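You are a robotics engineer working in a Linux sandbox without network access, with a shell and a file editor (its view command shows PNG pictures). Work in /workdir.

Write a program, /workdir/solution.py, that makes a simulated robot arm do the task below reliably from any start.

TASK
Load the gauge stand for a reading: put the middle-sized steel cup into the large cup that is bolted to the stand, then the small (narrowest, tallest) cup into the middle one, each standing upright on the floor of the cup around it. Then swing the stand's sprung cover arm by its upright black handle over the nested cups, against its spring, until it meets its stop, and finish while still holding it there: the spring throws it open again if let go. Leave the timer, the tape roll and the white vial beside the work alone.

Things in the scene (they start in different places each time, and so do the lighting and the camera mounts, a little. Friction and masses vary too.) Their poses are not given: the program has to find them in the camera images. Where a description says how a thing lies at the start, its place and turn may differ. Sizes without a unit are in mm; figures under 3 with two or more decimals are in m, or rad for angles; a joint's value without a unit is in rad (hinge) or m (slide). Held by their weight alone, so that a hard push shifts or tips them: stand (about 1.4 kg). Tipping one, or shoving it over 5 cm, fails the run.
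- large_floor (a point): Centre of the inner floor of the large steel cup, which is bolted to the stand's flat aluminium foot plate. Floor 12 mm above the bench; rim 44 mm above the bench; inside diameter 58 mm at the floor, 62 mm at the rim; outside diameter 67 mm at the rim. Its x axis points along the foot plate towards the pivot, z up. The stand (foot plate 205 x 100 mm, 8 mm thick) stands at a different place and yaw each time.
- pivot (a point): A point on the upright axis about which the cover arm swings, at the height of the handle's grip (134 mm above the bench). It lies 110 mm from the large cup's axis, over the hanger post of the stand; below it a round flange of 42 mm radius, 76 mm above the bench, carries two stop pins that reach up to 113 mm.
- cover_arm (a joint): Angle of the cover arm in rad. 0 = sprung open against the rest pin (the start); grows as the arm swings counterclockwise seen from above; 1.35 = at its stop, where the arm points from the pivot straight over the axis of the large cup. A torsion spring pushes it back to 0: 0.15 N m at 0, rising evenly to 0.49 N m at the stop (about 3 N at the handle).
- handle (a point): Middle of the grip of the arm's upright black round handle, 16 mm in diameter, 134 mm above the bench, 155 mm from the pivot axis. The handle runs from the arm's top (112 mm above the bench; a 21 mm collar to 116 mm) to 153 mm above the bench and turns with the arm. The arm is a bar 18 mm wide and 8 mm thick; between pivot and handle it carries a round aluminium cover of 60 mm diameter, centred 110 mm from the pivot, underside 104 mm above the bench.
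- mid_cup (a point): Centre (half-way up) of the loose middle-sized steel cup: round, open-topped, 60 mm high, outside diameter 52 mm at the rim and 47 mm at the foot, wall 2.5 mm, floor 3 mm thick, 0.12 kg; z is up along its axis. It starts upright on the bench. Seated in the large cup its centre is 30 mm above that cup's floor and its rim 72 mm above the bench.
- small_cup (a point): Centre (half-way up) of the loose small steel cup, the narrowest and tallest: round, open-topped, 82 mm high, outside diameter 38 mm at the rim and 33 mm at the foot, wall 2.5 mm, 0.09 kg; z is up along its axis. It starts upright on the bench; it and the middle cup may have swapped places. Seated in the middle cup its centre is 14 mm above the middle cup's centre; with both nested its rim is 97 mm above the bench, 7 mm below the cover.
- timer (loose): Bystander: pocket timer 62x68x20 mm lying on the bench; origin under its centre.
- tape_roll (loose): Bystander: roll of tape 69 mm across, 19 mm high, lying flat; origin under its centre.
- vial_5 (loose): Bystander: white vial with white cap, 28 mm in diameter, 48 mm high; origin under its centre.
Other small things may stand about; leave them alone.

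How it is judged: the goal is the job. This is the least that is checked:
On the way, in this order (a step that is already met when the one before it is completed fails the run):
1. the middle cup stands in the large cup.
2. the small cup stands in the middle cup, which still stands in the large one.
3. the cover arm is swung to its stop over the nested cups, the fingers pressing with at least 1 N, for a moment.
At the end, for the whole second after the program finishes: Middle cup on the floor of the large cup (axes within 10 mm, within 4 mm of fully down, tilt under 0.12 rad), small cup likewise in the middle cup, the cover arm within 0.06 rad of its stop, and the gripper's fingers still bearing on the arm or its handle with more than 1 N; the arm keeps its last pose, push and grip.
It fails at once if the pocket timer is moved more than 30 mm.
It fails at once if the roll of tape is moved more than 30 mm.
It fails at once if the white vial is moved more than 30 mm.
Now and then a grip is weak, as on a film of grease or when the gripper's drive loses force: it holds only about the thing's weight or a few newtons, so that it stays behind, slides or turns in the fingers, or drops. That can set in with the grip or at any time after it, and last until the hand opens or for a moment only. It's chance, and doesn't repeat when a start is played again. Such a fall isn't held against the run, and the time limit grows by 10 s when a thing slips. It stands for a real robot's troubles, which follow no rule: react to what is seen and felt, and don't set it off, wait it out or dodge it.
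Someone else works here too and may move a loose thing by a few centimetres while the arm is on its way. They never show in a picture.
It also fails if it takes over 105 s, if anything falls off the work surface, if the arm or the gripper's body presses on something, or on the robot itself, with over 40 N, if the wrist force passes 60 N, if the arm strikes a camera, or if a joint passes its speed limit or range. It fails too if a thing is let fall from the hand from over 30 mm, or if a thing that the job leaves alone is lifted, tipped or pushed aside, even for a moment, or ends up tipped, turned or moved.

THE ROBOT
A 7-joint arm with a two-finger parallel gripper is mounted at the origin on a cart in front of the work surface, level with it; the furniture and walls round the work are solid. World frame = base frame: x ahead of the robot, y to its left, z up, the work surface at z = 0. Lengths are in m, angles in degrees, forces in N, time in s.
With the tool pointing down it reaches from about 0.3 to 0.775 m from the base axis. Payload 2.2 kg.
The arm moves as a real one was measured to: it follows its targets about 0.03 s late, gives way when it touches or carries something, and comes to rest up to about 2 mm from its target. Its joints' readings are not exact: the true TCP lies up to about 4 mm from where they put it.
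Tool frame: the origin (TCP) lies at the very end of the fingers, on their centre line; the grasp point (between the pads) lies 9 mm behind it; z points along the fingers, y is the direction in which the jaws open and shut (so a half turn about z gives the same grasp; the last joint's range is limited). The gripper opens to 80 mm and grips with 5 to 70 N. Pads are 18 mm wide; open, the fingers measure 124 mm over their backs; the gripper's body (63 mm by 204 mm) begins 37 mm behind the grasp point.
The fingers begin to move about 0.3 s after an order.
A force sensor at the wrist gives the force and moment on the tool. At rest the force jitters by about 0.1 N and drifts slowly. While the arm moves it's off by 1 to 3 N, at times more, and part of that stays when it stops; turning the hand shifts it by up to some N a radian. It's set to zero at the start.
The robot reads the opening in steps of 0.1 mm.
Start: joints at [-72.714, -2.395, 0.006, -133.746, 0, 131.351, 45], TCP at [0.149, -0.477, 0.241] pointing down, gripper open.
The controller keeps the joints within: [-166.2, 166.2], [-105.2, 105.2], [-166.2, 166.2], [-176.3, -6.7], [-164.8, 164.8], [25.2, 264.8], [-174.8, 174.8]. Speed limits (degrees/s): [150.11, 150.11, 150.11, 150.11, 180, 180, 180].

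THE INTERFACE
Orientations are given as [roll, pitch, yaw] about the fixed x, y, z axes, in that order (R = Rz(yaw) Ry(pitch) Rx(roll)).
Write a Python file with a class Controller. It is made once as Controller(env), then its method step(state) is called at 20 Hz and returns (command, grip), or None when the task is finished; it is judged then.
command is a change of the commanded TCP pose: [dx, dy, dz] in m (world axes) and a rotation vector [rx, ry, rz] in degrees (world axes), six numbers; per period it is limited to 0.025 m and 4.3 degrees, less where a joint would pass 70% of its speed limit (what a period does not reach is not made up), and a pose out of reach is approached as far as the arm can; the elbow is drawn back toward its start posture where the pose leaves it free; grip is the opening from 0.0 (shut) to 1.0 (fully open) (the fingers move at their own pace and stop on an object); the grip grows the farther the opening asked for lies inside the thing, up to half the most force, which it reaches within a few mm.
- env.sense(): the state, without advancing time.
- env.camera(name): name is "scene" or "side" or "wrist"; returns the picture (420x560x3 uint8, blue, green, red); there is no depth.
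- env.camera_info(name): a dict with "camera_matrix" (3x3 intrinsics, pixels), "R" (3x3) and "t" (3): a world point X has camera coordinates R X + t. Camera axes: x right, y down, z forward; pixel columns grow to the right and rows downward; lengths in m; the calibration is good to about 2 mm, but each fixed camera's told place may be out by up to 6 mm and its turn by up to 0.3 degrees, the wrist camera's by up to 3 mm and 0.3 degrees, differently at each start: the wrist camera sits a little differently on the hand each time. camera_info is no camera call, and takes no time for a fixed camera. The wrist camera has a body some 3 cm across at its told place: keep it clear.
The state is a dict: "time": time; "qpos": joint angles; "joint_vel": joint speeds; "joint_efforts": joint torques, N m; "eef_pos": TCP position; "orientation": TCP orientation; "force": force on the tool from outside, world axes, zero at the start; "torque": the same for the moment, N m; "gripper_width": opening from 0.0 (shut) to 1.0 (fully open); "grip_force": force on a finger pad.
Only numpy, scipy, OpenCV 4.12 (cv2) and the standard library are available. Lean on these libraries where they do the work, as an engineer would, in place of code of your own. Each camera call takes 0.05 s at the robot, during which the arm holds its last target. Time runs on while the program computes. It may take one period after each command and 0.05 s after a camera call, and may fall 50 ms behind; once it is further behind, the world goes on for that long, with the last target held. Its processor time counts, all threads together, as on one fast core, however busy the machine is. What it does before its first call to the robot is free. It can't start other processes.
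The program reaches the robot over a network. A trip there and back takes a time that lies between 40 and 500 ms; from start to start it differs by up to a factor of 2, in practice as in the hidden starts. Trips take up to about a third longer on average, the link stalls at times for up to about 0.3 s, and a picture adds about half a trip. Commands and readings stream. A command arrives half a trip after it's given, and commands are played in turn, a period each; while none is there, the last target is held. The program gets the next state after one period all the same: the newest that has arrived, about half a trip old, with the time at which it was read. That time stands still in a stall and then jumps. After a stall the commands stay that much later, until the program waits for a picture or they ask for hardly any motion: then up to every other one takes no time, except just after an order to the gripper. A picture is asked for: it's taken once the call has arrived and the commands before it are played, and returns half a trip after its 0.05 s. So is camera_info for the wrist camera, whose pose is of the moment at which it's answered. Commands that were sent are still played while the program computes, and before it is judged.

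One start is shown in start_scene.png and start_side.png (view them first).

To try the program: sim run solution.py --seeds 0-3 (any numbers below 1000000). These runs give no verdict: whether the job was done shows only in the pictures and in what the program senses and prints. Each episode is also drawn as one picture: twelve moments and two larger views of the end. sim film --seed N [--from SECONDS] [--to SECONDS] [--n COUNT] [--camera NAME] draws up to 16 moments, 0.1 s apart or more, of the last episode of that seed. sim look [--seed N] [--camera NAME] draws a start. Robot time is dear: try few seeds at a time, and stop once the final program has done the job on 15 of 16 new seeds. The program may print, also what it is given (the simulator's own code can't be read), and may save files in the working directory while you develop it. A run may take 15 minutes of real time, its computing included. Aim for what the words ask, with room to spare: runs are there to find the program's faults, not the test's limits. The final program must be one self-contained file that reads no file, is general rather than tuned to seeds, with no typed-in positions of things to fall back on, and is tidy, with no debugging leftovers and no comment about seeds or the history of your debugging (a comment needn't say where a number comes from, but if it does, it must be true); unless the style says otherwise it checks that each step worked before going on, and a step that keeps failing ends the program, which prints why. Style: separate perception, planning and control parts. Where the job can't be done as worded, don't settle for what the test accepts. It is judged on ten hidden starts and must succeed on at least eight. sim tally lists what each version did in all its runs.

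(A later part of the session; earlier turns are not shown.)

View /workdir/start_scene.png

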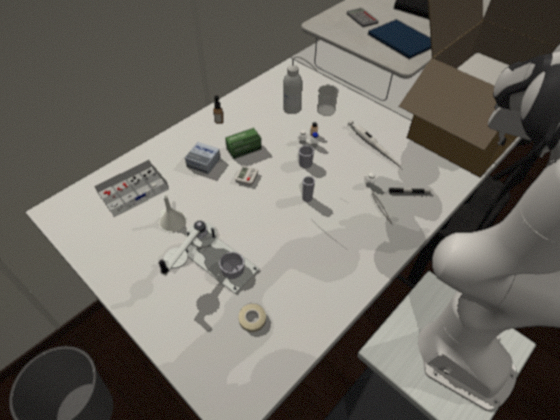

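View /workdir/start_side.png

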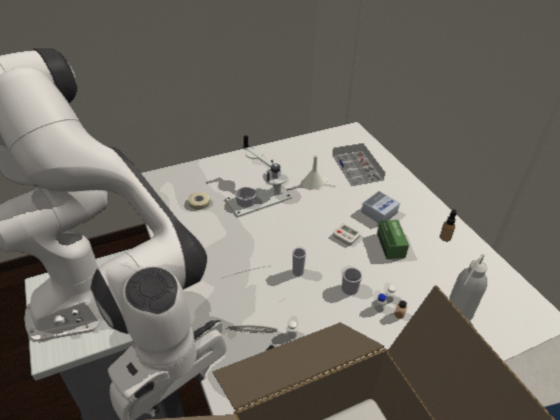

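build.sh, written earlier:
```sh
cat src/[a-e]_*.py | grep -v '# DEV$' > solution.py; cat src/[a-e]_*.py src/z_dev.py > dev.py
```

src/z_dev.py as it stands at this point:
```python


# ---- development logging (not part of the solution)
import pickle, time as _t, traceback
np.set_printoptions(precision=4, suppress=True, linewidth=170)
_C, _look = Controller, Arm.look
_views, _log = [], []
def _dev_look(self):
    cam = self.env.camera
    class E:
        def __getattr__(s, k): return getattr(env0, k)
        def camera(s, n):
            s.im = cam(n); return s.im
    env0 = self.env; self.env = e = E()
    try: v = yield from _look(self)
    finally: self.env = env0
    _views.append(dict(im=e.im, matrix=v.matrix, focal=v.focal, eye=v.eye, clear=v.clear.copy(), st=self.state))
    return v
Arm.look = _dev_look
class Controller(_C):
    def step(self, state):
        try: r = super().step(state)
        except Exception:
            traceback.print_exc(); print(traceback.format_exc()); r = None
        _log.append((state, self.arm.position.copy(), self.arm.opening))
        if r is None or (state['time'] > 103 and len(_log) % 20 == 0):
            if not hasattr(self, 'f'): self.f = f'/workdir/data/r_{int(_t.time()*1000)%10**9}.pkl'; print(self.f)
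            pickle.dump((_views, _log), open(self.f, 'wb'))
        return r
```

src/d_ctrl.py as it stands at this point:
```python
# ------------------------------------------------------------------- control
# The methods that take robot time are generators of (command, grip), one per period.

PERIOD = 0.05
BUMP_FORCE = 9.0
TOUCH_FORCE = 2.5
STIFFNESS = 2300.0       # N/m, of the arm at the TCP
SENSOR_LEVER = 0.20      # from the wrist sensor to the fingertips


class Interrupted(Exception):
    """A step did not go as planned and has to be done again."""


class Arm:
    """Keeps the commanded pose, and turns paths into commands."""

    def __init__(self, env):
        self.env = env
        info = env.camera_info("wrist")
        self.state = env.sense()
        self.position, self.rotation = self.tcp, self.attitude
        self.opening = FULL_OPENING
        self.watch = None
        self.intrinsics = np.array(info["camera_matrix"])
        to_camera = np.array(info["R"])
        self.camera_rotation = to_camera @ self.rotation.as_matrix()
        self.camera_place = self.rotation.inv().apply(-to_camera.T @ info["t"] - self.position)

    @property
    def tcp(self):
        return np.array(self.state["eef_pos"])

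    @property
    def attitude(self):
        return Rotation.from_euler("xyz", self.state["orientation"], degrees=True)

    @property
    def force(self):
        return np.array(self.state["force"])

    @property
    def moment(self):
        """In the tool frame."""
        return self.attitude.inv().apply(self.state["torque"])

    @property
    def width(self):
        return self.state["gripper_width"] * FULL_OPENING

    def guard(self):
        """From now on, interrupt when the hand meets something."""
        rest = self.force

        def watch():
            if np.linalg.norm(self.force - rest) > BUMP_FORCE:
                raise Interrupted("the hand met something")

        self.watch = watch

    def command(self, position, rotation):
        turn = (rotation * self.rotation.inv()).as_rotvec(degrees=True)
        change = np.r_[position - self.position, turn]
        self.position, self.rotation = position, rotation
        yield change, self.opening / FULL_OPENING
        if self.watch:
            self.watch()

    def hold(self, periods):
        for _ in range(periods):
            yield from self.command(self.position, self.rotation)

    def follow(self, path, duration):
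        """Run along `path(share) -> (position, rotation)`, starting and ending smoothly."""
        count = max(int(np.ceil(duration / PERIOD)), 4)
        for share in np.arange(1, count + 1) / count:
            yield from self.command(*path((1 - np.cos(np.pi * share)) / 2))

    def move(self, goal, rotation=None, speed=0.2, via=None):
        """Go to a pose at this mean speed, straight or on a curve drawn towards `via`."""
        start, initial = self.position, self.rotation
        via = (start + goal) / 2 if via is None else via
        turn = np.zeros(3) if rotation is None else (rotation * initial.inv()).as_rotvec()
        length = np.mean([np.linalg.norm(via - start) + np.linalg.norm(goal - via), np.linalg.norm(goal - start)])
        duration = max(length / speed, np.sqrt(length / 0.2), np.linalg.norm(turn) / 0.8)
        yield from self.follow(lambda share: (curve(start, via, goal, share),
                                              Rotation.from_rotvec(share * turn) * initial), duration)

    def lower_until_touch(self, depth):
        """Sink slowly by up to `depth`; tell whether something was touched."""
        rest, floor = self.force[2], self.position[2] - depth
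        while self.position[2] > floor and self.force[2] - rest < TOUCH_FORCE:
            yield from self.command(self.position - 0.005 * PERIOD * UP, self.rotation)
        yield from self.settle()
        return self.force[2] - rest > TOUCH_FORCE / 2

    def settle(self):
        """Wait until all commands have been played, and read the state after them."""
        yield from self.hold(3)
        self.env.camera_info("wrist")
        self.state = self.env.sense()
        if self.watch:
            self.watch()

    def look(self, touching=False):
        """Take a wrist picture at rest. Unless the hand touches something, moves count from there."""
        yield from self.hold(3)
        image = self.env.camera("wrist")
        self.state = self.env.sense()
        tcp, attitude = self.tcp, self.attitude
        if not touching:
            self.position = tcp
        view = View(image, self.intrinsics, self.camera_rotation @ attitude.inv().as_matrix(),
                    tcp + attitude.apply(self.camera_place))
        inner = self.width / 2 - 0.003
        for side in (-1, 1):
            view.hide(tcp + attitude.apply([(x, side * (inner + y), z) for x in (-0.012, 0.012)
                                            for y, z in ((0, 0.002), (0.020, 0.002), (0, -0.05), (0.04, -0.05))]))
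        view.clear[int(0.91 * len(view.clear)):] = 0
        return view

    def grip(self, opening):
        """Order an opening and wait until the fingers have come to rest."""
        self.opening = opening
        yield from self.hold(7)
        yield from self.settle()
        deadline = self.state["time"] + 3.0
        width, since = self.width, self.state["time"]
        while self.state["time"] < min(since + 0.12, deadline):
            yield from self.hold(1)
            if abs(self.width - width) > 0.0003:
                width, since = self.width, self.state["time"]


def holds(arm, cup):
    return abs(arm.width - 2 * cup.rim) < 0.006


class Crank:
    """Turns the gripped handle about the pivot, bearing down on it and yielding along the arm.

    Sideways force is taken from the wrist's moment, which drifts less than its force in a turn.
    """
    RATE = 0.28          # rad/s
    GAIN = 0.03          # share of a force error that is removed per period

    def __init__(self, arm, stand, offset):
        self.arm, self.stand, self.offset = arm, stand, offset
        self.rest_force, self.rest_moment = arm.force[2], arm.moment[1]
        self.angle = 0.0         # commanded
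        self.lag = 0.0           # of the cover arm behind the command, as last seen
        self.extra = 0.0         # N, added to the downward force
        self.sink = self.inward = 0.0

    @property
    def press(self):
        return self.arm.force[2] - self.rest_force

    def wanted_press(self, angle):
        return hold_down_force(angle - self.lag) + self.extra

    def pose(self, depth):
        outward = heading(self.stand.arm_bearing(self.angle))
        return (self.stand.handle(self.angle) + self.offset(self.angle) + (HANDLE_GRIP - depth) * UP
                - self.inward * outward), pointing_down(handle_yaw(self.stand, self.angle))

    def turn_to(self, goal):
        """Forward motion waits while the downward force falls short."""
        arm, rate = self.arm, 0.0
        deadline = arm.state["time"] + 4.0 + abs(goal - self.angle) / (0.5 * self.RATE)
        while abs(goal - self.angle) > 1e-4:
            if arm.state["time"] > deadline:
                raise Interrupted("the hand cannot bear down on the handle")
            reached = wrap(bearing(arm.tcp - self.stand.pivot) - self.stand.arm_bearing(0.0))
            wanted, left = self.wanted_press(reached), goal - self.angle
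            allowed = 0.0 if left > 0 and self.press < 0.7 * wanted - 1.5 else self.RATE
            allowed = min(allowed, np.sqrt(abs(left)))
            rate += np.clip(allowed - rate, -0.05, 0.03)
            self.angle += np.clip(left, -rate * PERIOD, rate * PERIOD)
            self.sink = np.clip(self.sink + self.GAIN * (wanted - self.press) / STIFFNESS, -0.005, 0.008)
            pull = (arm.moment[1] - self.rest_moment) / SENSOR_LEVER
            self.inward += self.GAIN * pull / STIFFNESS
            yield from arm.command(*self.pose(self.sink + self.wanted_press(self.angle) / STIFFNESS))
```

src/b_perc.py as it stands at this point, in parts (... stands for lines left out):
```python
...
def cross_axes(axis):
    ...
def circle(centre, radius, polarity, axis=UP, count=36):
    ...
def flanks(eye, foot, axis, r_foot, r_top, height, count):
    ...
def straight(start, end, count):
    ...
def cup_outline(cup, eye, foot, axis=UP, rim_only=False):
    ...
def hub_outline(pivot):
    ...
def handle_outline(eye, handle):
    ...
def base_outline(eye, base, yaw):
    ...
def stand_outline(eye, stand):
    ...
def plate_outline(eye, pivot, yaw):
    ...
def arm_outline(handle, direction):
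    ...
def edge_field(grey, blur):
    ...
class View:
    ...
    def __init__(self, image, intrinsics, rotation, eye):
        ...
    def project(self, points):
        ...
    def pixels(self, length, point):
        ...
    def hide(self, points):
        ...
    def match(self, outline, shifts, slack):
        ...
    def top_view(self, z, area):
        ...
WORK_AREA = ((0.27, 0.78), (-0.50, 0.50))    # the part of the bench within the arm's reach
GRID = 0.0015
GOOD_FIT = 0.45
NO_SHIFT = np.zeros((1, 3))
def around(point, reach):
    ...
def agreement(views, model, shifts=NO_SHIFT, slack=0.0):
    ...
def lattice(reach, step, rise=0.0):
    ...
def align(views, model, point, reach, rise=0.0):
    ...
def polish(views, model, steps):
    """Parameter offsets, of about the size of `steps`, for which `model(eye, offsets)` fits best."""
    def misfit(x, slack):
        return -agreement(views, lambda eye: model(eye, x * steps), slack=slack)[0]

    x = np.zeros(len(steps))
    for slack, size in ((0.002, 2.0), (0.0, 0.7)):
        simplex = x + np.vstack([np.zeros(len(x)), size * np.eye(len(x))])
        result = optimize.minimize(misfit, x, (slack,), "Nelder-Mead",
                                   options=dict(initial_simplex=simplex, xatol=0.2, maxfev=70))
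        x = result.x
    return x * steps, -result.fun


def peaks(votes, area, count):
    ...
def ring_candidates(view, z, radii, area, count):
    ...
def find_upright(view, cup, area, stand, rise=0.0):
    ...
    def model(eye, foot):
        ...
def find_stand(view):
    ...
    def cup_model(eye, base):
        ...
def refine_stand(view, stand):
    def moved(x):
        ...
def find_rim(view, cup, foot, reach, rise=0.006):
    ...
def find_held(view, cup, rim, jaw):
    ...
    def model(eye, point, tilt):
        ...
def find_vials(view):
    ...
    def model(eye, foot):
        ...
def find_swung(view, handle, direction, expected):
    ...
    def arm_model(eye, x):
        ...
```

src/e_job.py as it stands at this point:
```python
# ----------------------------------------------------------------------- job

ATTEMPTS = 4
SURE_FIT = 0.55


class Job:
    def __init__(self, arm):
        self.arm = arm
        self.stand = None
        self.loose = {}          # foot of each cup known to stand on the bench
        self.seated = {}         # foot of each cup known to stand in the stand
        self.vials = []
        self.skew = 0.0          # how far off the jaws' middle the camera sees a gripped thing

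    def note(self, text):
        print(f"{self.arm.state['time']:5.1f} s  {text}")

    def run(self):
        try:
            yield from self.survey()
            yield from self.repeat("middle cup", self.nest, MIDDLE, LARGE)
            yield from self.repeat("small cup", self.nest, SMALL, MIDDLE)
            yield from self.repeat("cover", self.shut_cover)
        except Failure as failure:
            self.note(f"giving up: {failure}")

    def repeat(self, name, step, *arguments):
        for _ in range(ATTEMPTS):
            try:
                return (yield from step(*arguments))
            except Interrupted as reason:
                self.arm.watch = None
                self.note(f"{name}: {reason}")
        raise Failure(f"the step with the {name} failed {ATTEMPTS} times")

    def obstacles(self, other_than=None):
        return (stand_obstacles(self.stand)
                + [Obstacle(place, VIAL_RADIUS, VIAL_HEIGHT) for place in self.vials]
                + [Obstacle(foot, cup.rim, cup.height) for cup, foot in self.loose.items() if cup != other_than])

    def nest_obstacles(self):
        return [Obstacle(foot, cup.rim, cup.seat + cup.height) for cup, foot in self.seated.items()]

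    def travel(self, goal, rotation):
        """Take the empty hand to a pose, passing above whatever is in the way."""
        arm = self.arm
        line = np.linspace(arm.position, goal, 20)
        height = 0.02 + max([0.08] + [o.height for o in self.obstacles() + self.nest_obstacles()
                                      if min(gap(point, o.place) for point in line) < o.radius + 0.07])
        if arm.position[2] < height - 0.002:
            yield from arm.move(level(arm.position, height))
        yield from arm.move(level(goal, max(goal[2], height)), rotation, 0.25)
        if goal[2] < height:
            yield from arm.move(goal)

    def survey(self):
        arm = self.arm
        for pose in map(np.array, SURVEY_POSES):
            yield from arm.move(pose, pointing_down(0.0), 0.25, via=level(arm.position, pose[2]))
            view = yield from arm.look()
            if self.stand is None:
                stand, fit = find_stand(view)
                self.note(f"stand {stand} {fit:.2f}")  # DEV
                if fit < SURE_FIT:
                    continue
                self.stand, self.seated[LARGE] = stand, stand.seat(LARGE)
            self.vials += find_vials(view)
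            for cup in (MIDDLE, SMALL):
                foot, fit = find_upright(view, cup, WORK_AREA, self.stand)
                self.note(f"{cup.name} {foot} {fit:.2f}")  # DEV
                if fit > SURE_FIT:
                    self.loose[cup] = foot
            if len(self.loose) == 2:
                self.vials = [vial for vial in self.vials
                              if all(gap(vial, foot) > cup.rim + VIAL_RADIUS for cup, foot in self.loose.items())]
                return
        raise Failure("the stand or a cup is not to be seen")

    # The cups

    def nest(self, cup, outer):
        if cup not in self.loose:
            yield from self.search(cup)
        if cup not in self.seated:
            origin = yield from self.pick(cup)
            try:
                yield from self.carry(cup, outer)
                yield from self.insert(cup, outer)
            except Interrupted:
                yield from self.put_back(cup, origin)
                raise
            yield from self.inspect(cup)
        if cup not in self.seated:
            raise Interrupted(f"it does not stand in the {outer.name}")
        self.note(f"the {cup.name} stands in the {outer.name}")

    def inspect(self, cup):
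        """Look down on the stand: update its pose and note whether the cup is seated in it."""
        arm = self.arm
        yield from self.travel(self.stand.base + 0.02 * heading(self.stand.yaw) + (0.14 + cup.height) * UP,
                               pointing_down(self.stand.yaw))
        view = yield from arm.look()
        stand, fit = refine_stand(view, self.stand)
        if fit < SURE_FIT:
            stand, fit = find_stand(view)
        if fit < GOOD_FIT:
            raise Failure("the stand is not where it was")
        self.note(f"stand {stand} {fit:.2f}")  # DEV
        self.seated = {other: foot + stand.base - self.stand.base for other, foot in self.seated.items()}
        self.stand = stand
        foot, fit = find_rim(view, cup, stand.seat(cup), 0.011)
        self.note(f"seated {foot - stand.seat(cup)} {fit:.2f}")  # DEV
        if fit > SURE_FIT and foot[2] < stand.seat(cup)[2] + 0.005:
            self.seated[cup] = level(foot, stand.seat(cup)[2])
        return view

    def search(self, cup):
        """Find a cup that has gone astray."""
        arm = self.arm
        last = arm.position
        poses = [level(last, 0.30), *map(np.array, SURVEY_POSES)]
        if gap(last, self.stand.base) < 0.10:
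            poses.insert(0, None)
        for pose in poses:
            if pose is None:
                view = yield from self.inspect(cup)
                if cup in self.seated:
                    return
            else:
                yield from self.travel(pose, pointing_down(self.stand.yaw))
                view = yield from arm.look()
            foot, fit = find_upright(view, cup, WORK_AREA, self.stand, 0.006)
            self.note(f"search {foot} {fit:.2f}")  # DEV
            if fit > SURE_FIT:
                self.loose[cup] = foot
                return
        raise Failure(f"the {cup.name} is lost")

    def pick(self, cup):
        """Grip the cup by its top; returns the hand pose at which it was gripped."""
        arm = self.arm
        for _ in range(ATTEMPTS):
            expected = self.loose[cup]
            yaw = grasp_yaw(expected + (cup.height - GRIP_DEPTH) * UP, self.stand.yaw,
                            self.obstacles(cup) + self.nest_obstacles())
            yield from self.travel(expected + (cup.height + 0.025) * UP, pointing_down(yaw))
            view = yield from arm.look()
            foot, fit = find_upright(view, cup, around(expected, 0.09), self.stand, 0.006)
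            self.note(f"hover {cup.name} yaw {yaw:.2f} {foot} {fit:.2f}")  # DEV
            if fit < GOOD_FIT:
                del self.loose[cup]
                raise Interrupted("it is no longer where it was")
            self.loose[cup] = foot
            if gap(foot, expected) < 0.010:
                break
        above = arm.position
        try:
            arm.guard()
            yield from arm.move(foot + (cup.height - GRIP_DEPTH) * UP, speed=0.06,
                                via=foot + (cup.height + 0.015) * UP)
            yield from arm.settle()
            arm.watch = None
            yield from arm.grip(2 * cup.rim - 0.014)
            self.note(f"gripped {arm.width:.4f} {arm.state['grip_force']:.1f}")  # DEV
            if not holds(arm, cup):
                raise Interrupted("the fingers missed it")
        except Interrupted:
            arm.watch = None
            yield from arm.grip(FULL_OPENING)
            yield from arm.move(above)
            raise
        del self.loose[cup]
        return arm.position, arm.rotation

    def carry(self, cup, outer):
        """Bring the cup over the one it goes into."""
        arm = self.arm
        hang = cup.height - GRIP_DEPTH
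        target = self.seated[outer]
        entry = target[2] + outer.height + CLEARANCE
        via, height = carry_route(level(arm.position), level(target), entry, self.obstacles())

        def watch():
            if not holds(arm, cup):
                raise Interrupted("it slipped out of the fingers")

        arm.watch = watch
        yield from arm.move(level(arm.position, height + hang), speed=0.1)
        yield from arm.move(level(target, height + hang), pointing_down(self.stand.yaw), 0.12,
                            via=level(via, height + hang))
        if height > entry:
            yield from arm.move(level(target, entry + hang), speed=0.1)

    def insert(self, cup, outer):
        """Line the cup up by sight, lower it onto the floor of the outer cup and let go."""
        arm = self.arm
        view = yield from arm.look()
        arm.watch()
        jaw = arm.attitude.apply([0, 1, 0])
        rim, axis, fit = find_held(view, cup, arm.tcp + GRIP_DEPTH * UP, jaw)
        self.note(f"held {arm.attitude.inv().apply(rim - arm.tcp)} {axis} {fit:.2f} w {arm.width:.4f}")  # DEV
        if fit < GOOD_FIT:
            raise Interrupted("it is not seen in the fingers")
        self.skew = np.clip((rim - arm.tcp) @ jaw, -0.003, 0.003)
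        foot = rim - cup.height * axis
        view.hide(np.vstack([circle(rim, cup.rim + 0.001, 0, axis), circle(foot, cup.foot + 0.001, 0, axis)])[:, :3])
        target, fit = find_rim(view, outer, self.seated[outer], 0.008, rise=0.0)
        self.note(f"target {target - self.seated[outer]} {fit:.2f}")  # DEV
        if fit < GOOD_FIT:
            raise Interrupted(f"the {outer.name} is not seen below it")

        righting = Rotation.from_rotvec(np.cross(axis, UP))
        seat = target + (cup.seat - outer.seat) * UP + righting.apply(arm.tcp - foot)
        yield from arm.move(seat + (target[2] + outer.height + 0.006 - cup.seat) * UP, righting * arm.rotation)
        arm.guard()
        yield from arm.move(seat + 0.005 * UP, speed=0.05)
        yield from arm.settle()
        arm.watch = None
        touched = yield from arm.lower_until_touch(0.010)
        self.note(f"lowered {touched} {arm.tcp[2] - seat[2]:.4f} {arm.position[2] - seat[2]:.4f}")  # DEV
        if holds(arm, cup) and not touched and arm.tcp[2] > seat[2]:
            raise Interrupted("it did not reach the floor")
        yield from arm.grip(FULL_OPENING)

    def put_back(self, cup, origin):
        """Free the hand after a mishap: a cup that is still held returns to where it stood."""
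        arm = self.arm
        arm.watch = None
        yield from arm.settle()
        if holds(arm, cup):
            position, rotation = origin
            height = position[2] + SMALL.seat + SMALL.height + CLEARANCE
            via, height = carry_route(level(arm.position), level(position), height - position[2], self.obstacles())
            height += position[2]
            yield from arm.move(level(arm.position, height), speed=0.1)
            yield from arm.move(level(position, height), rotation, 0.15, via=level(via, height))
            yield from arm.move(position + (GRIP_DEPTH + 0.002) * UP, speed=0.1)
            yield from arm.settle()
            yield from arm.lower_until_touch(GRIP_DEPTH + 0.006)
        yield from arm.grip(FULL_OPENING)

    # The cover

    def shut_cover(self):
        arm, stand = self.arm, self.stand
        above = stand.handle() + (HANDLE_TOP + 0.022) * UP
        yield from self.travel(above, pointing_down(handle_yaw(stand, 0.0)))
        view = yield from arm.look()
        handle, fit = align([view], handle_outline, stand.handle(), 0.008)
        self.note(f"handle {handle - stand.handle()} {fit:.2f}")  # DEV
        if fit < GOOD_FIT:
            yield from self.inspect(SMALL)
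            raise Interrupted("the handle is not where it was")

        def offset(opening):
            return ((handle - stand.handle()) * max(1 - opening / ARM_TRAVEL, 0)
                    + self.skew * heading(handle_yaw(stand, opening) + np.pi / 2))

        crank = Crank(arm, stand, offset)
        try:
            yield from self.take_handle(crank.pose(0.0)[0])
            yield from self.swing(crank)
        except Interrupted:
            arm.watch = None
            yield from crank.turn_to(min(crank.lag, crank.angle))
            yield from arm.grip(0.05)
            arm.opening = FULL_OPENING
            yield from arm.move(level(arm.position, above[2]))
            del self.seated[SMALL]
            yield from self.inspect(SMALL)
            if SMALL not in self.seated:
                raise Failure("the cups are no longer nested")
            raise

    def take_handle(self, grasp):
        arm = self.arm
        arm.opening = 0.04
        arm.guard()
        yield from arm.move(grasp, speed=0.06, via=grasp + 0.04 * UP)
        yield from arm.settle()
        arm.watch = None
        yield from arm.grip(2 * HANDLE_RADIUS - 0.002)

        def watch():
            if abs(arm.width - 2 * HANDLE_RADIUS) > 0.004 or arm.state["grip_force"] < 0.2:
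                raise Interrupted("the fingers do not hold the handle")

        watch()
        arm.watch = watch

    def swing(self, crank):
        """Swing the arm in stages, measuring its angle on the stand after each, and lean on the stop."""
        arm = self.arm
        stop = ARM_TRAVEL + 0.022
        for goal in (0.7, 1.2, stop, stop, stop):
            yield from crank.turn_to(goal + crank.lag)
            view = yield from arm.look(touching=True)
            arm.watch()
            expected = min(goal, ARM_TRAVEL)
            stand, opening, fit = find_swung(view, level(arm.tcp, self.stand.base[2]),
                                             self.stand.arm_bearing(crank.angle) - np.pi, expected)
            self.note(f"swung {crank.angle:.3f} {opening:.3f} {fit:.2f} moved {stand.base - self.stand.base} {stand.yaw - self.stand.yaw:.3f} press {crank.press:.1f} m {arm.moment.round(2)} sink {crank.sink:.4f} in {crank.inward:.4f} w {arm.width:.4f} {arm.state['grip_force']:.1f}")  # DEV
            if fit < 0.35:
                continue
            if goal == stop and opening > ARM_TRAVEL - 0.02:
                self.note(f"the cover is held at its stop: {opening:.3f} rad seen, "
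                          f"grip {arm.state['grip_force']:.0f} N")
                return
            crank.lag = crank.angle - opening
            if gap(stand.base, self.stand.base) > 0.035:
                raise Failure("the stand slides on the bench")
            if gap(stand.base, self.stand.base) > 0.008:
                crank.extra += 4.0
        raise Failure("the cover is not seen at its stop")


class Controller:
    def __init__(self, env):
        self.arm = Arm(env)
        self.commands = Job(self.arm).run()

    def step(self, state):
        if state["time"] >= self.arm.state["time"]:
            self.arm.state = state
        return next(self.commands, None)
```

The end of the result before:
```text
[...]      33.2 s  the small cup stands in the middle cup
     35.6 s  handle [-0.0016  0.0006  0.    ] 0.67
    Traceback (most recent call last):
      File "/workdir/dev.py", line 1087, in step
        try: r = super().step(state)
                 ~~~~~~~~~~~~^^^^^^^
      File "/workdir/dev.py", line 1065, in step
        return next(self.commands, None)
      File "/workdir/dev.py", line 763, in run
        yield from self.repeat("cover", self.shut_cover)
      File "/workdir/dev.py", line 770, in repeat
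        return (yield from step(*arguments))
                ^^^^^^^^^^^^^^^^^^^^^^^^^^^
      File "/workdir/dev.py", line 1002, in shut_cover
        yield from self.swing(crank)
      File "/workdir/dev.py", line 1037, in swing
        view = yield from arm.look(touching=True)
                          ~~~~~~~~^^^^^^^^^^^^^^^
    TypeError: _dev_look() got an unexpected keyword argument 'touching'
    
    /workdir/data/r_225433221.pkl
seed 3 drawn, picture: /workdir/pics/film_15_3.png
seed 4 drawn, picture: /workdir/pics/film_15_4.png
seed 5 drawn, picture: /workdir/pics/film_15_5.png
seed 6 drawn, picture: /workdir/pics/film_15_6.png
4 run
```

```bash
cd /workdir; sed -i 's/def _dev_look(self):/def _dev_look(self, **kw):/; s/_look(self)$/_look(self, **kw)/; s/traceback.print_exc(); //' src/z_dev.py; sh build.sh; wc -l src/*; sim run dev.py --seeds 7; cat > t6.py <<'E'
exec(open('lib.py').read())
ims=[]
for f,idx in (('data/r_225440944.pkl',(3,6)),('data/r_225440385.pkl',(2,5))):
    V,L=load(f)
    for i,cup in zip(idx,(MIDDLE,SMALL)):
        v=V[i]; A=Rotation.from_euler('xyz',v.st['orientation'],degrees=True)
        rim,axis,fit=find_held(v,cup,v.st['eef_pos']+.02*UP,A.apply([0,1,0])); print(fit,A.inv().apply(rim-v.st['eef_pos']))
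        v.im=cv2.convertScaleAbs(v.im//2+v.im//2*v.clear[...,None],alpha=2)
        ims.append(draw(v,[cup_outline(cup,v.eye,rim-cup.height*axis,axis)],3)[450:,350:1200])
tile(ims,2)
E
python3 t6.py
```

View /workdir/m.png

```text
   97 src/a_head.py
  362 src/b_perc.py
   95 src/c_plan.py
  185 src/d_ctrl.py
  326 src/e_job.py
   29 src/z_dev.py
 1094 total
seed 7: ran (49.8 s, 1.82 s of it while the program computed)
  peaks (forces smoothed over 0.04 s; joint_speed as a share of its limit): {'wrist_N': 17.68, 'joint_speed': 0.44}
  printed:
      3.6 s  stand Stand(base=array([0.5711, 0.0814, 0.0031]), yaw=np.float64(-0.1594095133972661)) 0.67
      3.6 s  middle cup [ 0.5614 -0.37    0.    ] 0.80
      3.6 s  small cup [ 0.5401 -0.0596  0.    ] 0.74
      7.1 s  hover middle cup yaw -0.16 [ 0.5597 -0.3719  0.004 ] 0.86
      9.2 s  gripped 0.0506 35.0
     15.4 s  held [ 0.     -0.0007 -0.0216] [ 0.0046 -0.0007  1.    ] 0.58 w 0.0495
     15.4 s  target [-0.0004  0.      0.    ] 0.79
     19.3 s  lowered False -0.0038 -0.0050
     22.2 s  stand Stand(base=array([0.5699, 0.0818, 0.0017]), yaw=np.float64(-0.16554080212433642)) 0.69
     22.2 s  seated [-0.0002  0.0006 -0.004 ] 0.71
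     22.2 s  the middle cup stands in the large cup
     24.2 s  hover small cup yaw -0.17 [ 0.5381 -0.0611  0.0008] 0.92
     26.4 s  gripped 0.0365 34.9
     29.1 s  held [ 0.0022 -0.0004 -0.0242] [ 0.0158 -0.0026  0.9999] 0.65 w 0.0365
     29.1 s  target [ 0.001 -0.001  0.   ] 0.77
     32.4 s  lowered True 0.0029 0.0000
     35.5 s  stand Stand(base=array([0.57  , 0.0818, 0.002 ]), yaw=np.float64(-0.16436453028929893)) 0.67
     35.5 s  seated [-0.0004 -0.0006 -0.0026] 0.80
     35.5 s  the small cup stands in the middle cup
     37.9 s  handle [ 0.0006 -0.002   0.    ] 0.60
     43.7 s  swung 0.700 0.685 0.46 moved [-0.0001  0.0001 -0.0014] -0.006 press 9.3 m [0.15 0.   0.18] sink 0.0011 in 0.0002 w 0.0151 35.0
     46.5 s  swung 1.215 1.185 0.71 moved [-0.0013 -0.0007 -0.0032] 0.013 press 16.7 m [ 0.22 -0.59  0.27] sink 0.0020 in -0.0009 w 0.0151 35.0
     48.3 s  swung 1.402 1.354 0.71 moved [-0.0006 -0.0024 -0.0015] 0.024 press 17.2 m [ 0.63 -0.4   0.24] sink 0.0022 in -0.0017 w 0.0151 35.0
     48.3 s  the cover is held at its stop: 1.354 rad seen, grip 35 N
    /workdir/data/r_225631175.pkl
seed 7 drawn, picture: /workdir/pics/film_16_7.png
1 run
0.576318385989167 [-0.0008  0.0003 -0.0178]
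0.5754686991373698 [-0.0001  0.0002 -0.0206]
0.7271010376686273 [-0.0012 -0.0002 -0.017 ]
0.7504217458325763 [ 0.0004 -0.0001 -0.0207]
```

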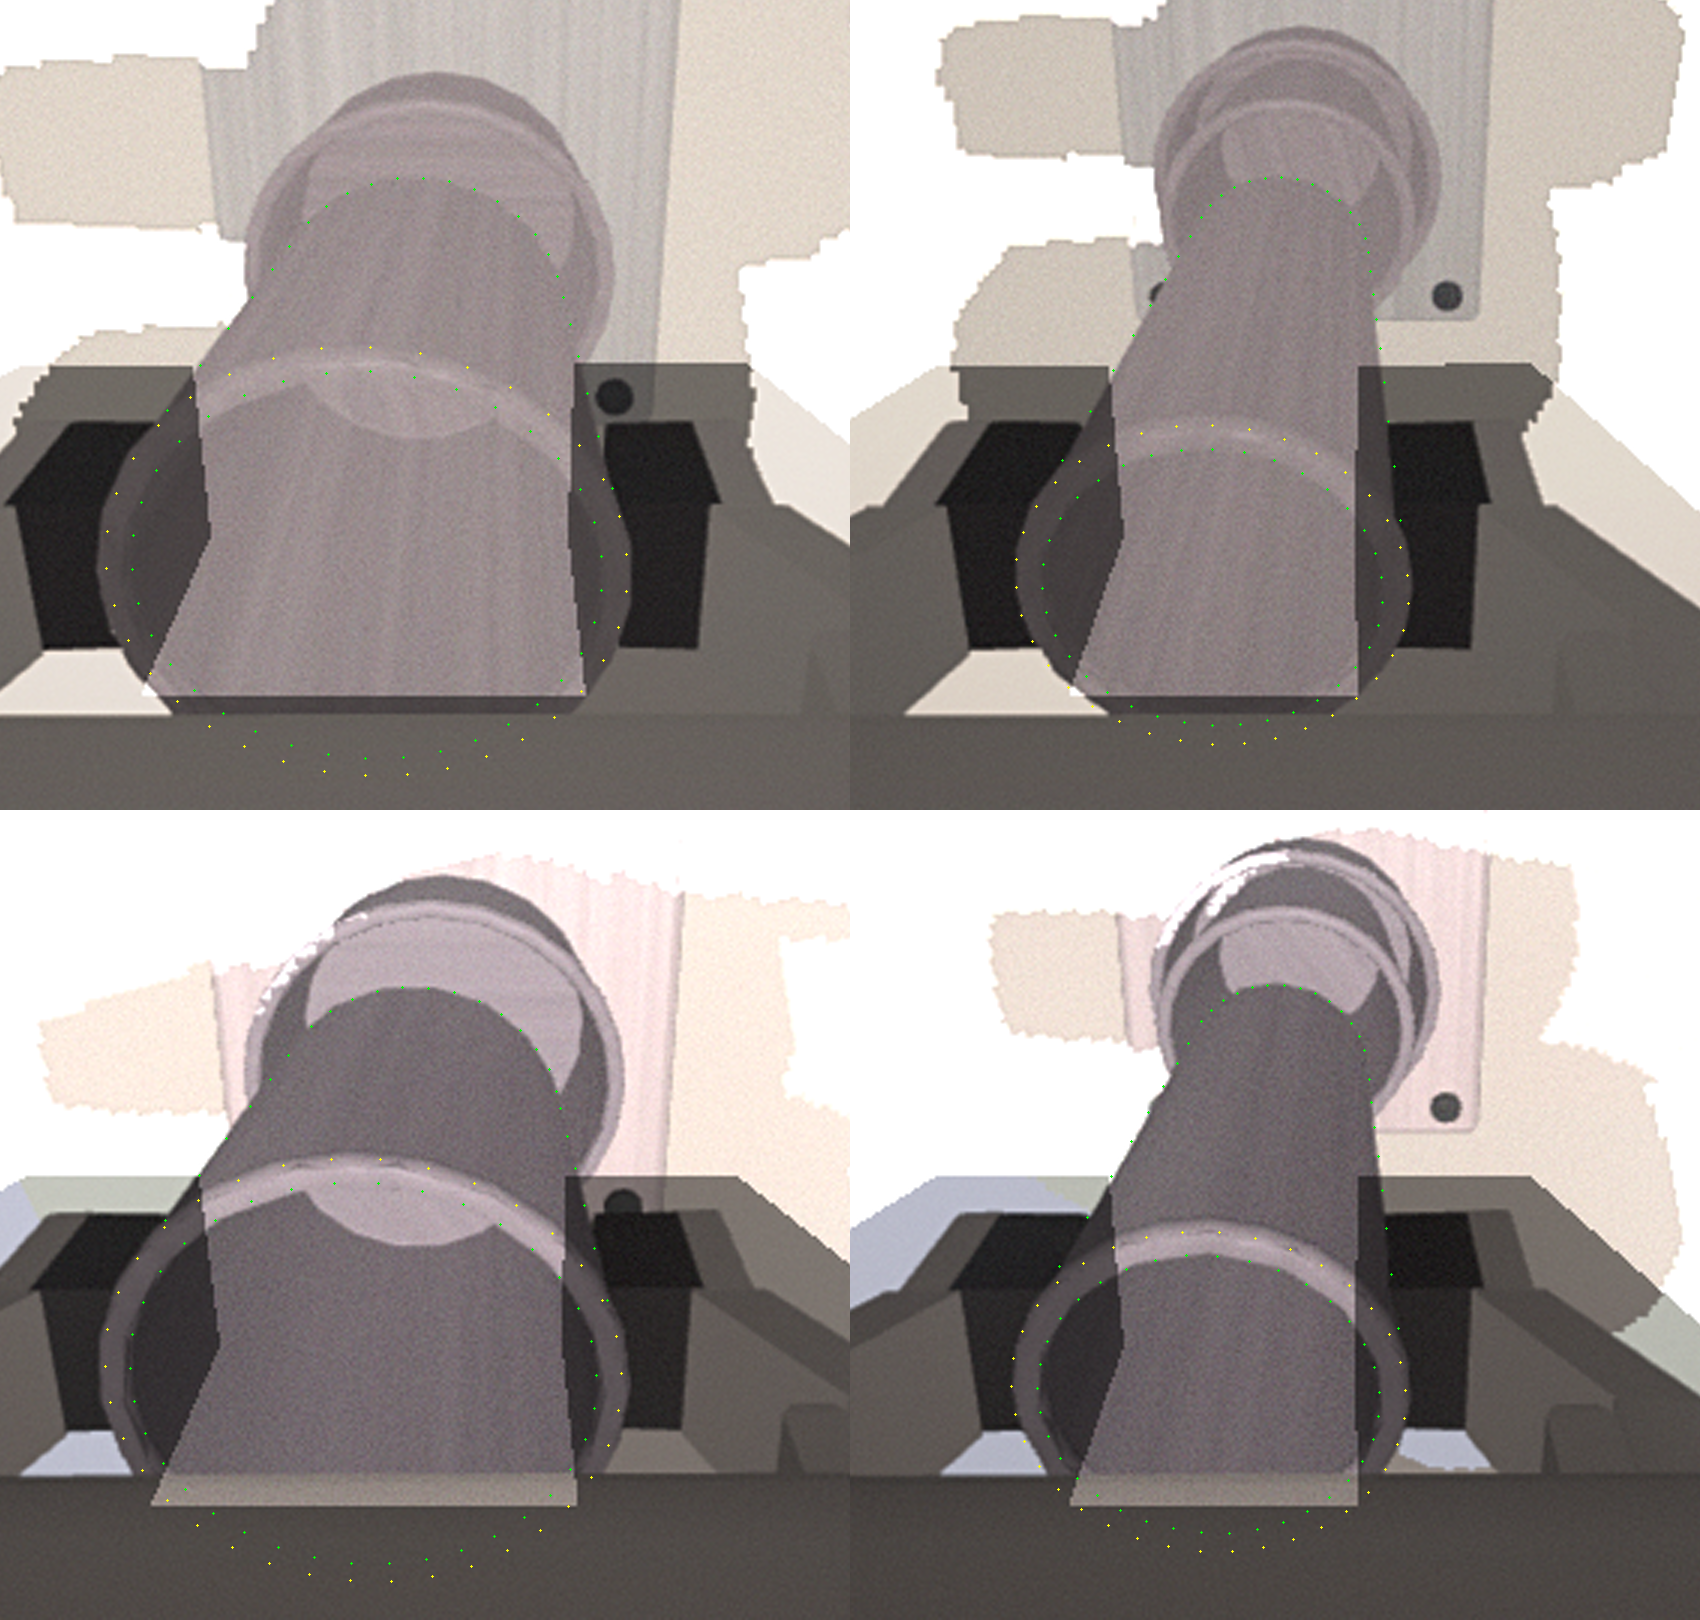

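```bash
cd /workdir; python3 - <<'E'
def sub(f,*pairs):
    p=open(f).read()
    for a,b in pairs:
        assert a in p,a
        p=p.replace(a,b)
    open(f,'w').write(p)
sub('src/d_ctrl.py',('''        inner = self.width / 2 - 0.003
        for side in (-1, 1):
            view.hide(tcp + attitude.apply([(x, side * (inner + y), z) for x in (-0.012, 0.012)
                                            for y, z in ((0, 0.002), (0.020, 0.002), (0, -0.05), (0.04, -0.05))]))
        view.clear[int(0.91 * len(view.clear)):] = 0
''','''        view.clear[int(0.87 * len(view.clear)):] = 0          # the gripper's body
        if self.opening == FULL_OPENING:
            finger = np.array([(x, self.width / 2 + y, z) for x in (-0.011, 0.011)
                               for y, z in ((-0.002, 0), (0.017, 0), (0, -0.05), (0.04, -0.05))])
            for side in (-1, 1):
                view.hide(tcp + attitude.apply(finger * [1, side, 1]))
'''),
("self.inward += self.GAIN * pull","self.inward += 1.5 * self.GAIN * pull"),
("pointing_down(handle_yaw(self.stand, self.angle))","pointing_down(handle_yaw(self.stand, self.FOLLOWS * self.angle))"),
("    GAIN = 0.03 ","    FOLLOWS = 0.975      # share of a commanded turn that the hand makes against the spring\n    GAIN = 0.03 "))
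sub('src/b_perc.py',("((0.002, 2.0), (0.0, 0.7))","((0.002, 2.0), (0.0007, 0.7))"))
sub('src/e_job.py',("2 * HANDLE_RADIUS - 0.002","2 * HANDLE_RADIUS - 0.0007"),("lower_until_touch(0.010)","lower_until_touch(0.012)"))
E
sh build.sh; sim run dev.py --seeds 8-13 | grep -v -e 'stands in' -e drawn
```

```text
seed 8: ran (49.72 s, 2.14 s of it while the program computed)
  peaks (forces smoothed over 0.04 s; joint_speed as a share of its limit): {'wrist_N': 17.26, 'joint_speed': 0.46}; upsets: ['cup_mid was moved 16 mm at 5.8 s']
  printed:
      3.7 s  stand Stand(base=array([0.5926, 0.0538, 0.0003]), yaw=np.float64(0.17140210690718063)) 0.66
      3.7 s  middle cup [ 0.3991 -0.1635  0.    ] 0.74
      3.7 s  small cup [ 0.5464 -0.2625  0.    ] 0.81
      6.9 s  hover middle cup yaw 0.17 [ 0.4052 -0.1526  0.0024] 0.90
      8.2 s  hover middle cup yaw 0.17 [ 0.4047 -0.1526  0.0016] 0.92
     10.3 s  gripped 0.0508 34.9
     13.9 s  held [-0.0007 -0.0012 -0.0182] [0.0066 0.0012 1.    ] 0.86 w 0.0508
     13.9 s  target [-0.002   0.0006  0.    ] 0.87
     17.2 s  lowered True 0.0001 -0.0025
     20.0 s  stand Stand(base=array([0.5908, 0.0546, 0.001 ]), yaw=np.float64(0.17020450293515427)) 0.69
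     20.0 s  seated [ 0.0006  0.0004 -0.0008] 0.76
     22.4 s  hover small cup yaw 0.17 [ 0.544  -0.2636  0.0012] 0.96
     24.6 s  gripped 0.0353 34.8
     28.8 s  held [ 0.0002 -0.001  -0.0207] [-0.0041 -0.0007  1.    ] 0.82 w 0.0353
     28.8 s  target [ 0.     -0.0004  0.    ] 0.82
     32.5 s  lowered True 0.0001 -0.0028
     35.4 s  stand Stand(base=array([0.5908, 0.0547, 0.0005]), yaw=np.float64(0.16852072158519454)) 0.68
     35.4 s  seated [ 0.0016 -0.0006 -0.0002] 0.85
     37.7 s  handle [0.     0.0004 0.    ] 0.64
     43.6 s  swung 0.700 0.665 0.45 moved [-0.0009 -0.0004 -0.001 ] 0.016 press 9.8 m [ 0.38 -0.38  0.07] sink 0.0011 in -0.0007 w 0.0155 10.3
     46.5 s  swung 1.235 1.221 0.69 moved [-0.0019  0.0006 -0.0007] -0.004 press 16.6 m [ 0.72 -0.48 -0.  ] sink 0.0018 in -0.0033 w 0.0155 10.3
     48.1 s  swung 1.387 1.362 0.75 moved [-0.0021 -0.0003 -0.0008] 0.001 press 15.3 m [1.09 0.08 0.  ] sink 0.0022 in -0.0038 w 0.0155 10.3
     48.1 s  the cover is held at its stop: 1.362 rad seen, grip 10 N
    /workdir/data/r_226016877.pkl
seed 9: ran (48.3 s, 1.56 s of it while the program computed)
  peaks (forces smoothed over 0.04 s; joint_speed as a share of its limit): {'wrist_N': 18.11, 'joint_speed': 0.45}; upsets: ['cup_mid was moved 22 mm at 4.9 s']
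  printed:
      3.5 s  stand Stand(base=array([0.5745, 0.1576, 0.0019]), yaw=np.float64(0.17259141868998568)) 0.71
      3.5 s  middle cup [ 0.4751 -0.023   0.    ] 0.76
      3.5 s  small cup [ 0.6801 -0.1944  0.    ] 0.83
      6.0 s  hover middle cup yaw 0.17 [ 0.4521 -0.035   0.0016] 0.90
      7.3 s  hover middle cup yaw 0.17 [ 0.4521 -0.035   0.0016] 0.87
      9.3 s  gripped 0.0505 35.0
     12.4 s  held [-0.001   0.0012 -0.0194] [-0.0052 -0.0009  1.    ] 0.85 w 0.0505
     12.4 s  target [-0.0036  0.0006  0.    ] 0.87
     15.7 s  lowered True -0.0006 -0.0030
     18.4 s  stand Stand(base=array([0.5709, 0.158 , 0.0003]), yaw=np.float64(0.16571263569714675)) 0.70
     18.4 s  seated [ 0.0006  0.001  -0.0018] 0.84
     21.1 s  hover small cup yaw 0.17 [ 0.6757 -0.1955  0.0014] 0.95
     23.2 s  gripped 0.0370 35.0
     27.6 s  held [ 0.0002  0.0011 -0.0207] [-0.0016 -0.0003  1.    ] 0.80 w 0.0370
     27.6 s  target [ 0.     -0.0004  0.    ] 0.89
     31.1 s  lowered True 0.0006 -0.0013
     33.9 s  stand Stand(base=array([0.5714, 0.1584, 0.0021]), yaw=np.float64(0.16524777485602118)) 0.67
     33.9 s  seated [-0.0004  0.001  -0.0028] 0.84
     36.1 s  handle [-0.0024 -0.0006  0.    ] 0.65
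     42.1 s  swung 0.700 0.680 0.47 moved [-0.0024 -0.0001 -0.0002] -0.001 press 9.5 m [ 0.34 -0.2   0.03] sink 0.0013 in -0.0002 w 0.0155 10.3
     45.1 s  swung 1.220 1.185 0.75 moved [-0.0019 -0.0014 -0.0017] 0.005 press 16.9 m [ 0.66 -0.55  0.01] sink 0.0022 in -0.0023 w 0.0155 10.3
     46.7 s  swung 1.407 1.352 0.75 moved [-0.0009 -0.0034 -0.0005] 0.034 press 17.0 m [ 1.18 -0.31  0.02] sink 0.0025 in -0.0034 w 0.0155 10.3
     46.7 s  the cover is held at its stop: 1.352 rad seen, grip 10 N
    /workdir/data/r_226015093.pkl
seed 10: ran (47.44 s, 2.05 s of it while the program computed)
  peaks (forces smoothed over 0.04 s; joint_speed as a share of its limit): {'wrist_N': 19.08, 'joint_speed': 0.46}
  printed:
      3.6 s  stand Stand(base=array([ 0.4634,  0.0766, -0.0028]), yaw=np.float64(-0.20837320385888644)) 0.73
      3.6 s  middle cup [ 0.5379 -0.1271  0.    ] 0.74
      3.6 s  small cup [ 0.4089 -0.1631  0.    ] 0.83
      6.7 s  hover middle cup yaw -0.21 [ 0.5345 -0.1301 -0.0014] 0.90
      8.8 s  gripped 0.0506 35.0
     11.9 s  held [ 0.0003 -0.0017 -0.0205] [ 0.0082 -0.0017  1.    ] 0.87 w 0.0506
     11.9 s  target [-0.0024 -0.002   0.    ] 0.92
     15.0 s  lowered True 0.0010 -0.0015
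     17.9 s  stand Stand(base=array([ 0.4616,  0.0754, -0.0015]), yaw=np.float64(-0.21422039152670352)) 0.71
     17.9 s  seated [ 0.0006  0.0004 -0.0022] 0.77
     20.3 s  hover small cup yaw -0.21 [ 0.4034 -0.1662 -0.0024] 0.95
     22.6 s  gripped 0.0351 34.9
     26.2 s  held [ 0.0005 -0.0017 -0.0218] [-0.0065  0.0014  1.    ] 0.79 w 0.0351
     26.2 s  target [ 0.0004 -0.0006  0.    ] 0.81
     29.7 s  lowered True 0.0005 -0.0013
     32.7 s  stand Stand(base=array([ 0.4615,  0.0756, -0.0007]), yaw=np.float64(-0.21377777226665026)) 0.71
     32.7 s  seated [ 0.003   0.003  -0.0024] 0.80
     35.1 s  handle [ 0.002  -0.0014  0.    ] 0.64
     40.9 s  swung 0.700 0.678 0.45 moved [ 0.0003  0.0004 -0.0006] -0.008 press 10.2 m [ 0.33 -0.15  0.03] sink 0.0009 in 0.0003 w 0.0155 10.3
     43.9 s  swung 1.222 1.186 0.72 moved [-0.0006 -0.0007 -0.0003] -0.005 press 17.9 m [ 0.63 -0.62 -0.01] sink 0.0013 in -0.0014 w 0.0155 10.3
     45.7 s  swung 1.408 1.361 0.77 moved [-0.001  -0.0011 -0.0004] -0.007 press 17.9 m [ 1.28 -0.48  0.01] sink 0.0012 in -0.0027 w 0.0155 10.3
     45.7 s  the cover is held at its stop: 1.361 rad seen, grip 10 N
    /workdir/data/r_225992468.pkl
seed 11: ran (48.87 s, 1.61 s of it while the program computed)
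  peaks (forces smoothed over 0.04 s; joint_speed as a share of its limit): {'wrist_N': 19.0, 'joint_speed': 0.45}
  printed:
      3.4 s  stand Stand(base=array([ 0.4525,  0.103 , -0.0033]), yaw=np.float64(-0.27994608936386944)) 0.69
      3.4 s  middle cup [ 0.4415 -0.146   0.    ] 0.76
      3.4 s  small cup [ 0.5606 -0.3564  0.    ] 0.81
      6.2 s  hover middle cup yaw 0.42 [ 0.4374 -0.1484 -0.002 ] 0.88
      8.3 s  gripped 0.0505 35.0
     12.0 s  held [ 0.0002  0.0005 -0.021 ] [-0.0007  0.0002  1.    ] 0.78 w 0.0505
     12.0 s  target [-0.0036  0.0014  0.    ] 0.78
     14.6 s  lowered True 0.0021 -0.0000
     17.4 s  stand Stand(base=array([ 0.4494,  0.1045, -0.0011]), yaw=np.float64(-0.28574196158959403)) 0.70
     17.4 s  seated [ 0.      0.     -0.0026] 0.88
     20.5 s  hover small cup yaw -0.29 [ 0.558  -0.3572  0.0008] 0.91
     22.6 s  gripped 0.0352 34.9
     28.0 s  held [-0.0003  0.0005 -0.0195] [-0.0049  0.0014  1.    ] 0.80 w 0.0352
     28.0 s  target [ 0.0004 -0.0006  0.    ] 0.90
     31.7 s  lowered True -0.0006 -0.0030
     34.6 s  stand Stand(base=array([ 0.4493,  0.1045, -0.0011]), yaw=np.float64(-0.2854926778215665)) 0.69
     34.6 s  seated [ 0.001  0.    -0.003] 0.87
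     36.9 s  handle [0.001  0.0026 0.    ] 0.68
     42.6 s  swung 0.700 0.675 0.42 moved [-0.0003  0.0022  0.0003] -0.005 press 9.5 m [ 0.6  -0.07 -0.12] sink 0.0010 in 0.0007 w 0.0155 10.3
     45.6 s  swung 1.225 1.177 0.72 moved [-0.0016 -0.0003 -0.0008] 0.006 press 17.5 m [ 0.76 -0.62 -0.1 ] sink 0.0014 in -0.0007 w 0.0155 10.3
     47.3 s  swung 1.419 1.347 0.80 moved [-0.002  -0.0027 -0.0012] 0.021 press 17.4 m [ 1.42 -0.37 -0.08] sink 0.0014 in -0.0019 w 0.0155 10.3
     47.3 s  the cover is held at its stop: 1.347 rad seen, grip 10 N
    /workdir/data/r_226010960.pkl
seed 12: ran (49.01 s, 1.33 s of it while the program computed)
  peaks (forces smoothed over 0.04 s; joint_speed as a share of its limit): {'wrist_N': 19.13, 'joint_speed': 0.45}
  printed:
      3.5 s  stand Stand(base=array([0.4126, 0.2233, 0.0017]), yaw=np.float64(-0.19625253244326427)) 0.67
      3.5 s  middle cup [ 0.6666 -0.1575  0.    ] 0.65
      3.5 s  small cup [ 0.5689 -0.2186  0.    ] 0.80
      5.9 s  hover middle cup yaw -0.20 [ 0.6662 -0.1602  0.0056] 0.90
      7.8 s  gripped 0.0498 35.0
     12.8 s  held [-0.0013 -0.0002 -0.0172] [ 0.0023 -0.0004  1.    ] 0.87 w 0.0498
     12.8 s  target [-0.002  -0.0036  0.    ] 0.90
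     15.9 s  lowered True -0.0007 -0.0030
     18.6 s  stand Stand(base=array([0.4103, 0.2213, 0.0021]), yaw=np.float64(-0.20281512369248708)) 0.75
     18.6 s  seated [ 0.0014 -0.0004 -0.0014] 0.80
     21.4 s  hover small cup yaw -0.20 [ 0.5658 -0.222   0.0022] 0.97
     23.5 s  gripped 0.0373 35.0
     28.7 s  held [ 0.0004 -0.0002 -0.0209] [-0.0037  0.0008  1.    ] 0.89 w 0.0373
     28.7 s  target [ 0.0004 -0.001   0.    ] 0.78
     32.8 s  lowered True -0.0009 -0.0033
     35.5 s  stand Stand(base=array([0.4103, 0.2213, 0.0026]), yaw=np.float64(-0.2017207149660505)) 0.72
     35.5 s  seated [ 0.003  -0.001  -0.0016] 0.87
     37.8 s  handle [-0.002  -0.0016  0.    ] 0.67
     43.1 s  swung 0.700 0.667 0.48 moved [-0.0022 -0.0008 -0.0013] 0.001 press 9.2 m [ 0.61  0.04 -0.11] sink 0.0010 in 0.0005 w 0.0155 10.3
     45.8 s  swung 1.233 1.178 0.71 moved [-0.0007 -0.0023 -0.0024] 0.006 press 17.4 m [ 0.75 -0.55 -0.06] sink 0.0017 in -0.0008 w 0.0155 10.3
     47.5 s  swung 1.426 1.354 0.72 moved [-0.0006 -0.0031 -0.0018] 0.010 press 17.1 m [ 1.42 -0.47 -0.01] sink 0.0016 in -0.0020 w 0.0155 10.3
     47.5 s  the cover is held at its stop: 1.354 rad seen, grip 10 N
    /workdir/data/r_226090319.pkl
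seed 13: ran (47.84 s, 1.79 s of it while the program computed)
  peaks (forces smoothed over 0.04 s; joint_speed as a share of its limit): {'wrist_N': 18.69, 'joint_speed': 0.46}; upsets: ['cup_mid was moved 32 mm at 5.0 s']
  printed:
      3.5 s  stand Stand(base=array([ 0.5014,  0.0446, -0.0013]), yaw=np.float64(-0.1398303581878553)) 0.73
      3.5 s  middle cup [ 0.6414 -0.1665  0.    ] 0.67
      3.5 s  small cup [ 0.4599 -0.1995  0.    ] 0.82
      6.4 s  hover middle cup yaw -0.14 [ 0.6195 -0.1935  0.0012] 0.83
      8.0 s  hover middle cup yaw -0.14 [ 0.6213 -0.1933  0.0038] 0.86
     10.1 s  gripped 0.0495 35.0
     13.5 s  held [-0.0011  0.0014 -0.0188] [-0.0008  0.0001  1.    ] 0.80 w 0.0495
     13.5 s  target [-0.0044 -0.001   0.    ] 0.78
     16.1 s  lowered True 0.0027 0.0002
     19.1 s  stand Stand(base=array([ 0.4975,  0.0442, -0.001 ]), yaw=np.float64(-0.1465328424829723)) 0.67
     19.1 s  seated [ 0.0004  0.     -0.0008] 0.80
     21.4 s  hover small cup yaw -0.15 [ 0.4552 -0.201   0.0012] 0.89
     23.9 s  gripped 0.0372 34.9
     27.5 s  held [ 0.      0.0015 -0.0211] [-0.0056  0.0008  1.    ] 0.67 w 0.0372
     27.5 s  target [ 0.     -0.0004  0.    ] 0.85
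     30.5 s  lowered True 0.0025 0.0008
     33.4 s  stand Stand(base=array([ 0.4979,  0.0441, -0.0006]), yaw=np.float64(-0.14430049496413952)) 0.68
     33.4 s  seated [ 0.0004  0.001  -0.0008] 0.83
     35.8 s  handle [-0.002   0.0026  0.    ] 0.69
     41.5 s  swung 0.700 0.659 0.47 moved [-0.0033  0.0005  0.0006] 0.004 press 9.6 m [ 0.31 -0.33  0.06] sink 0.0008 in -0.0002 w 0.0155 10.3
     44.5 s  swung 1.241 1.213 0.71 moved [-0.0022  0.0007 -0.0002] -0.001 press 17.7 m [ 0.67 -0.73 -0.06] sink 0.0011 in -0.0032 w 0.0155 10.3
     46.2 s  swung 1.400 1.363 0.69 moved [-0.0022  0.0001  0.0003] 0.000 press 17.5 m [ 1.23 -0.43 -0.06] sink 0.0012 in -0.0045 w 0.0155 10.3
     46.2 s  the cover is held at its stop: 1.363 rad seen, grip 10 N
    /workdir/data/r_226101414.pkl
6 run
```

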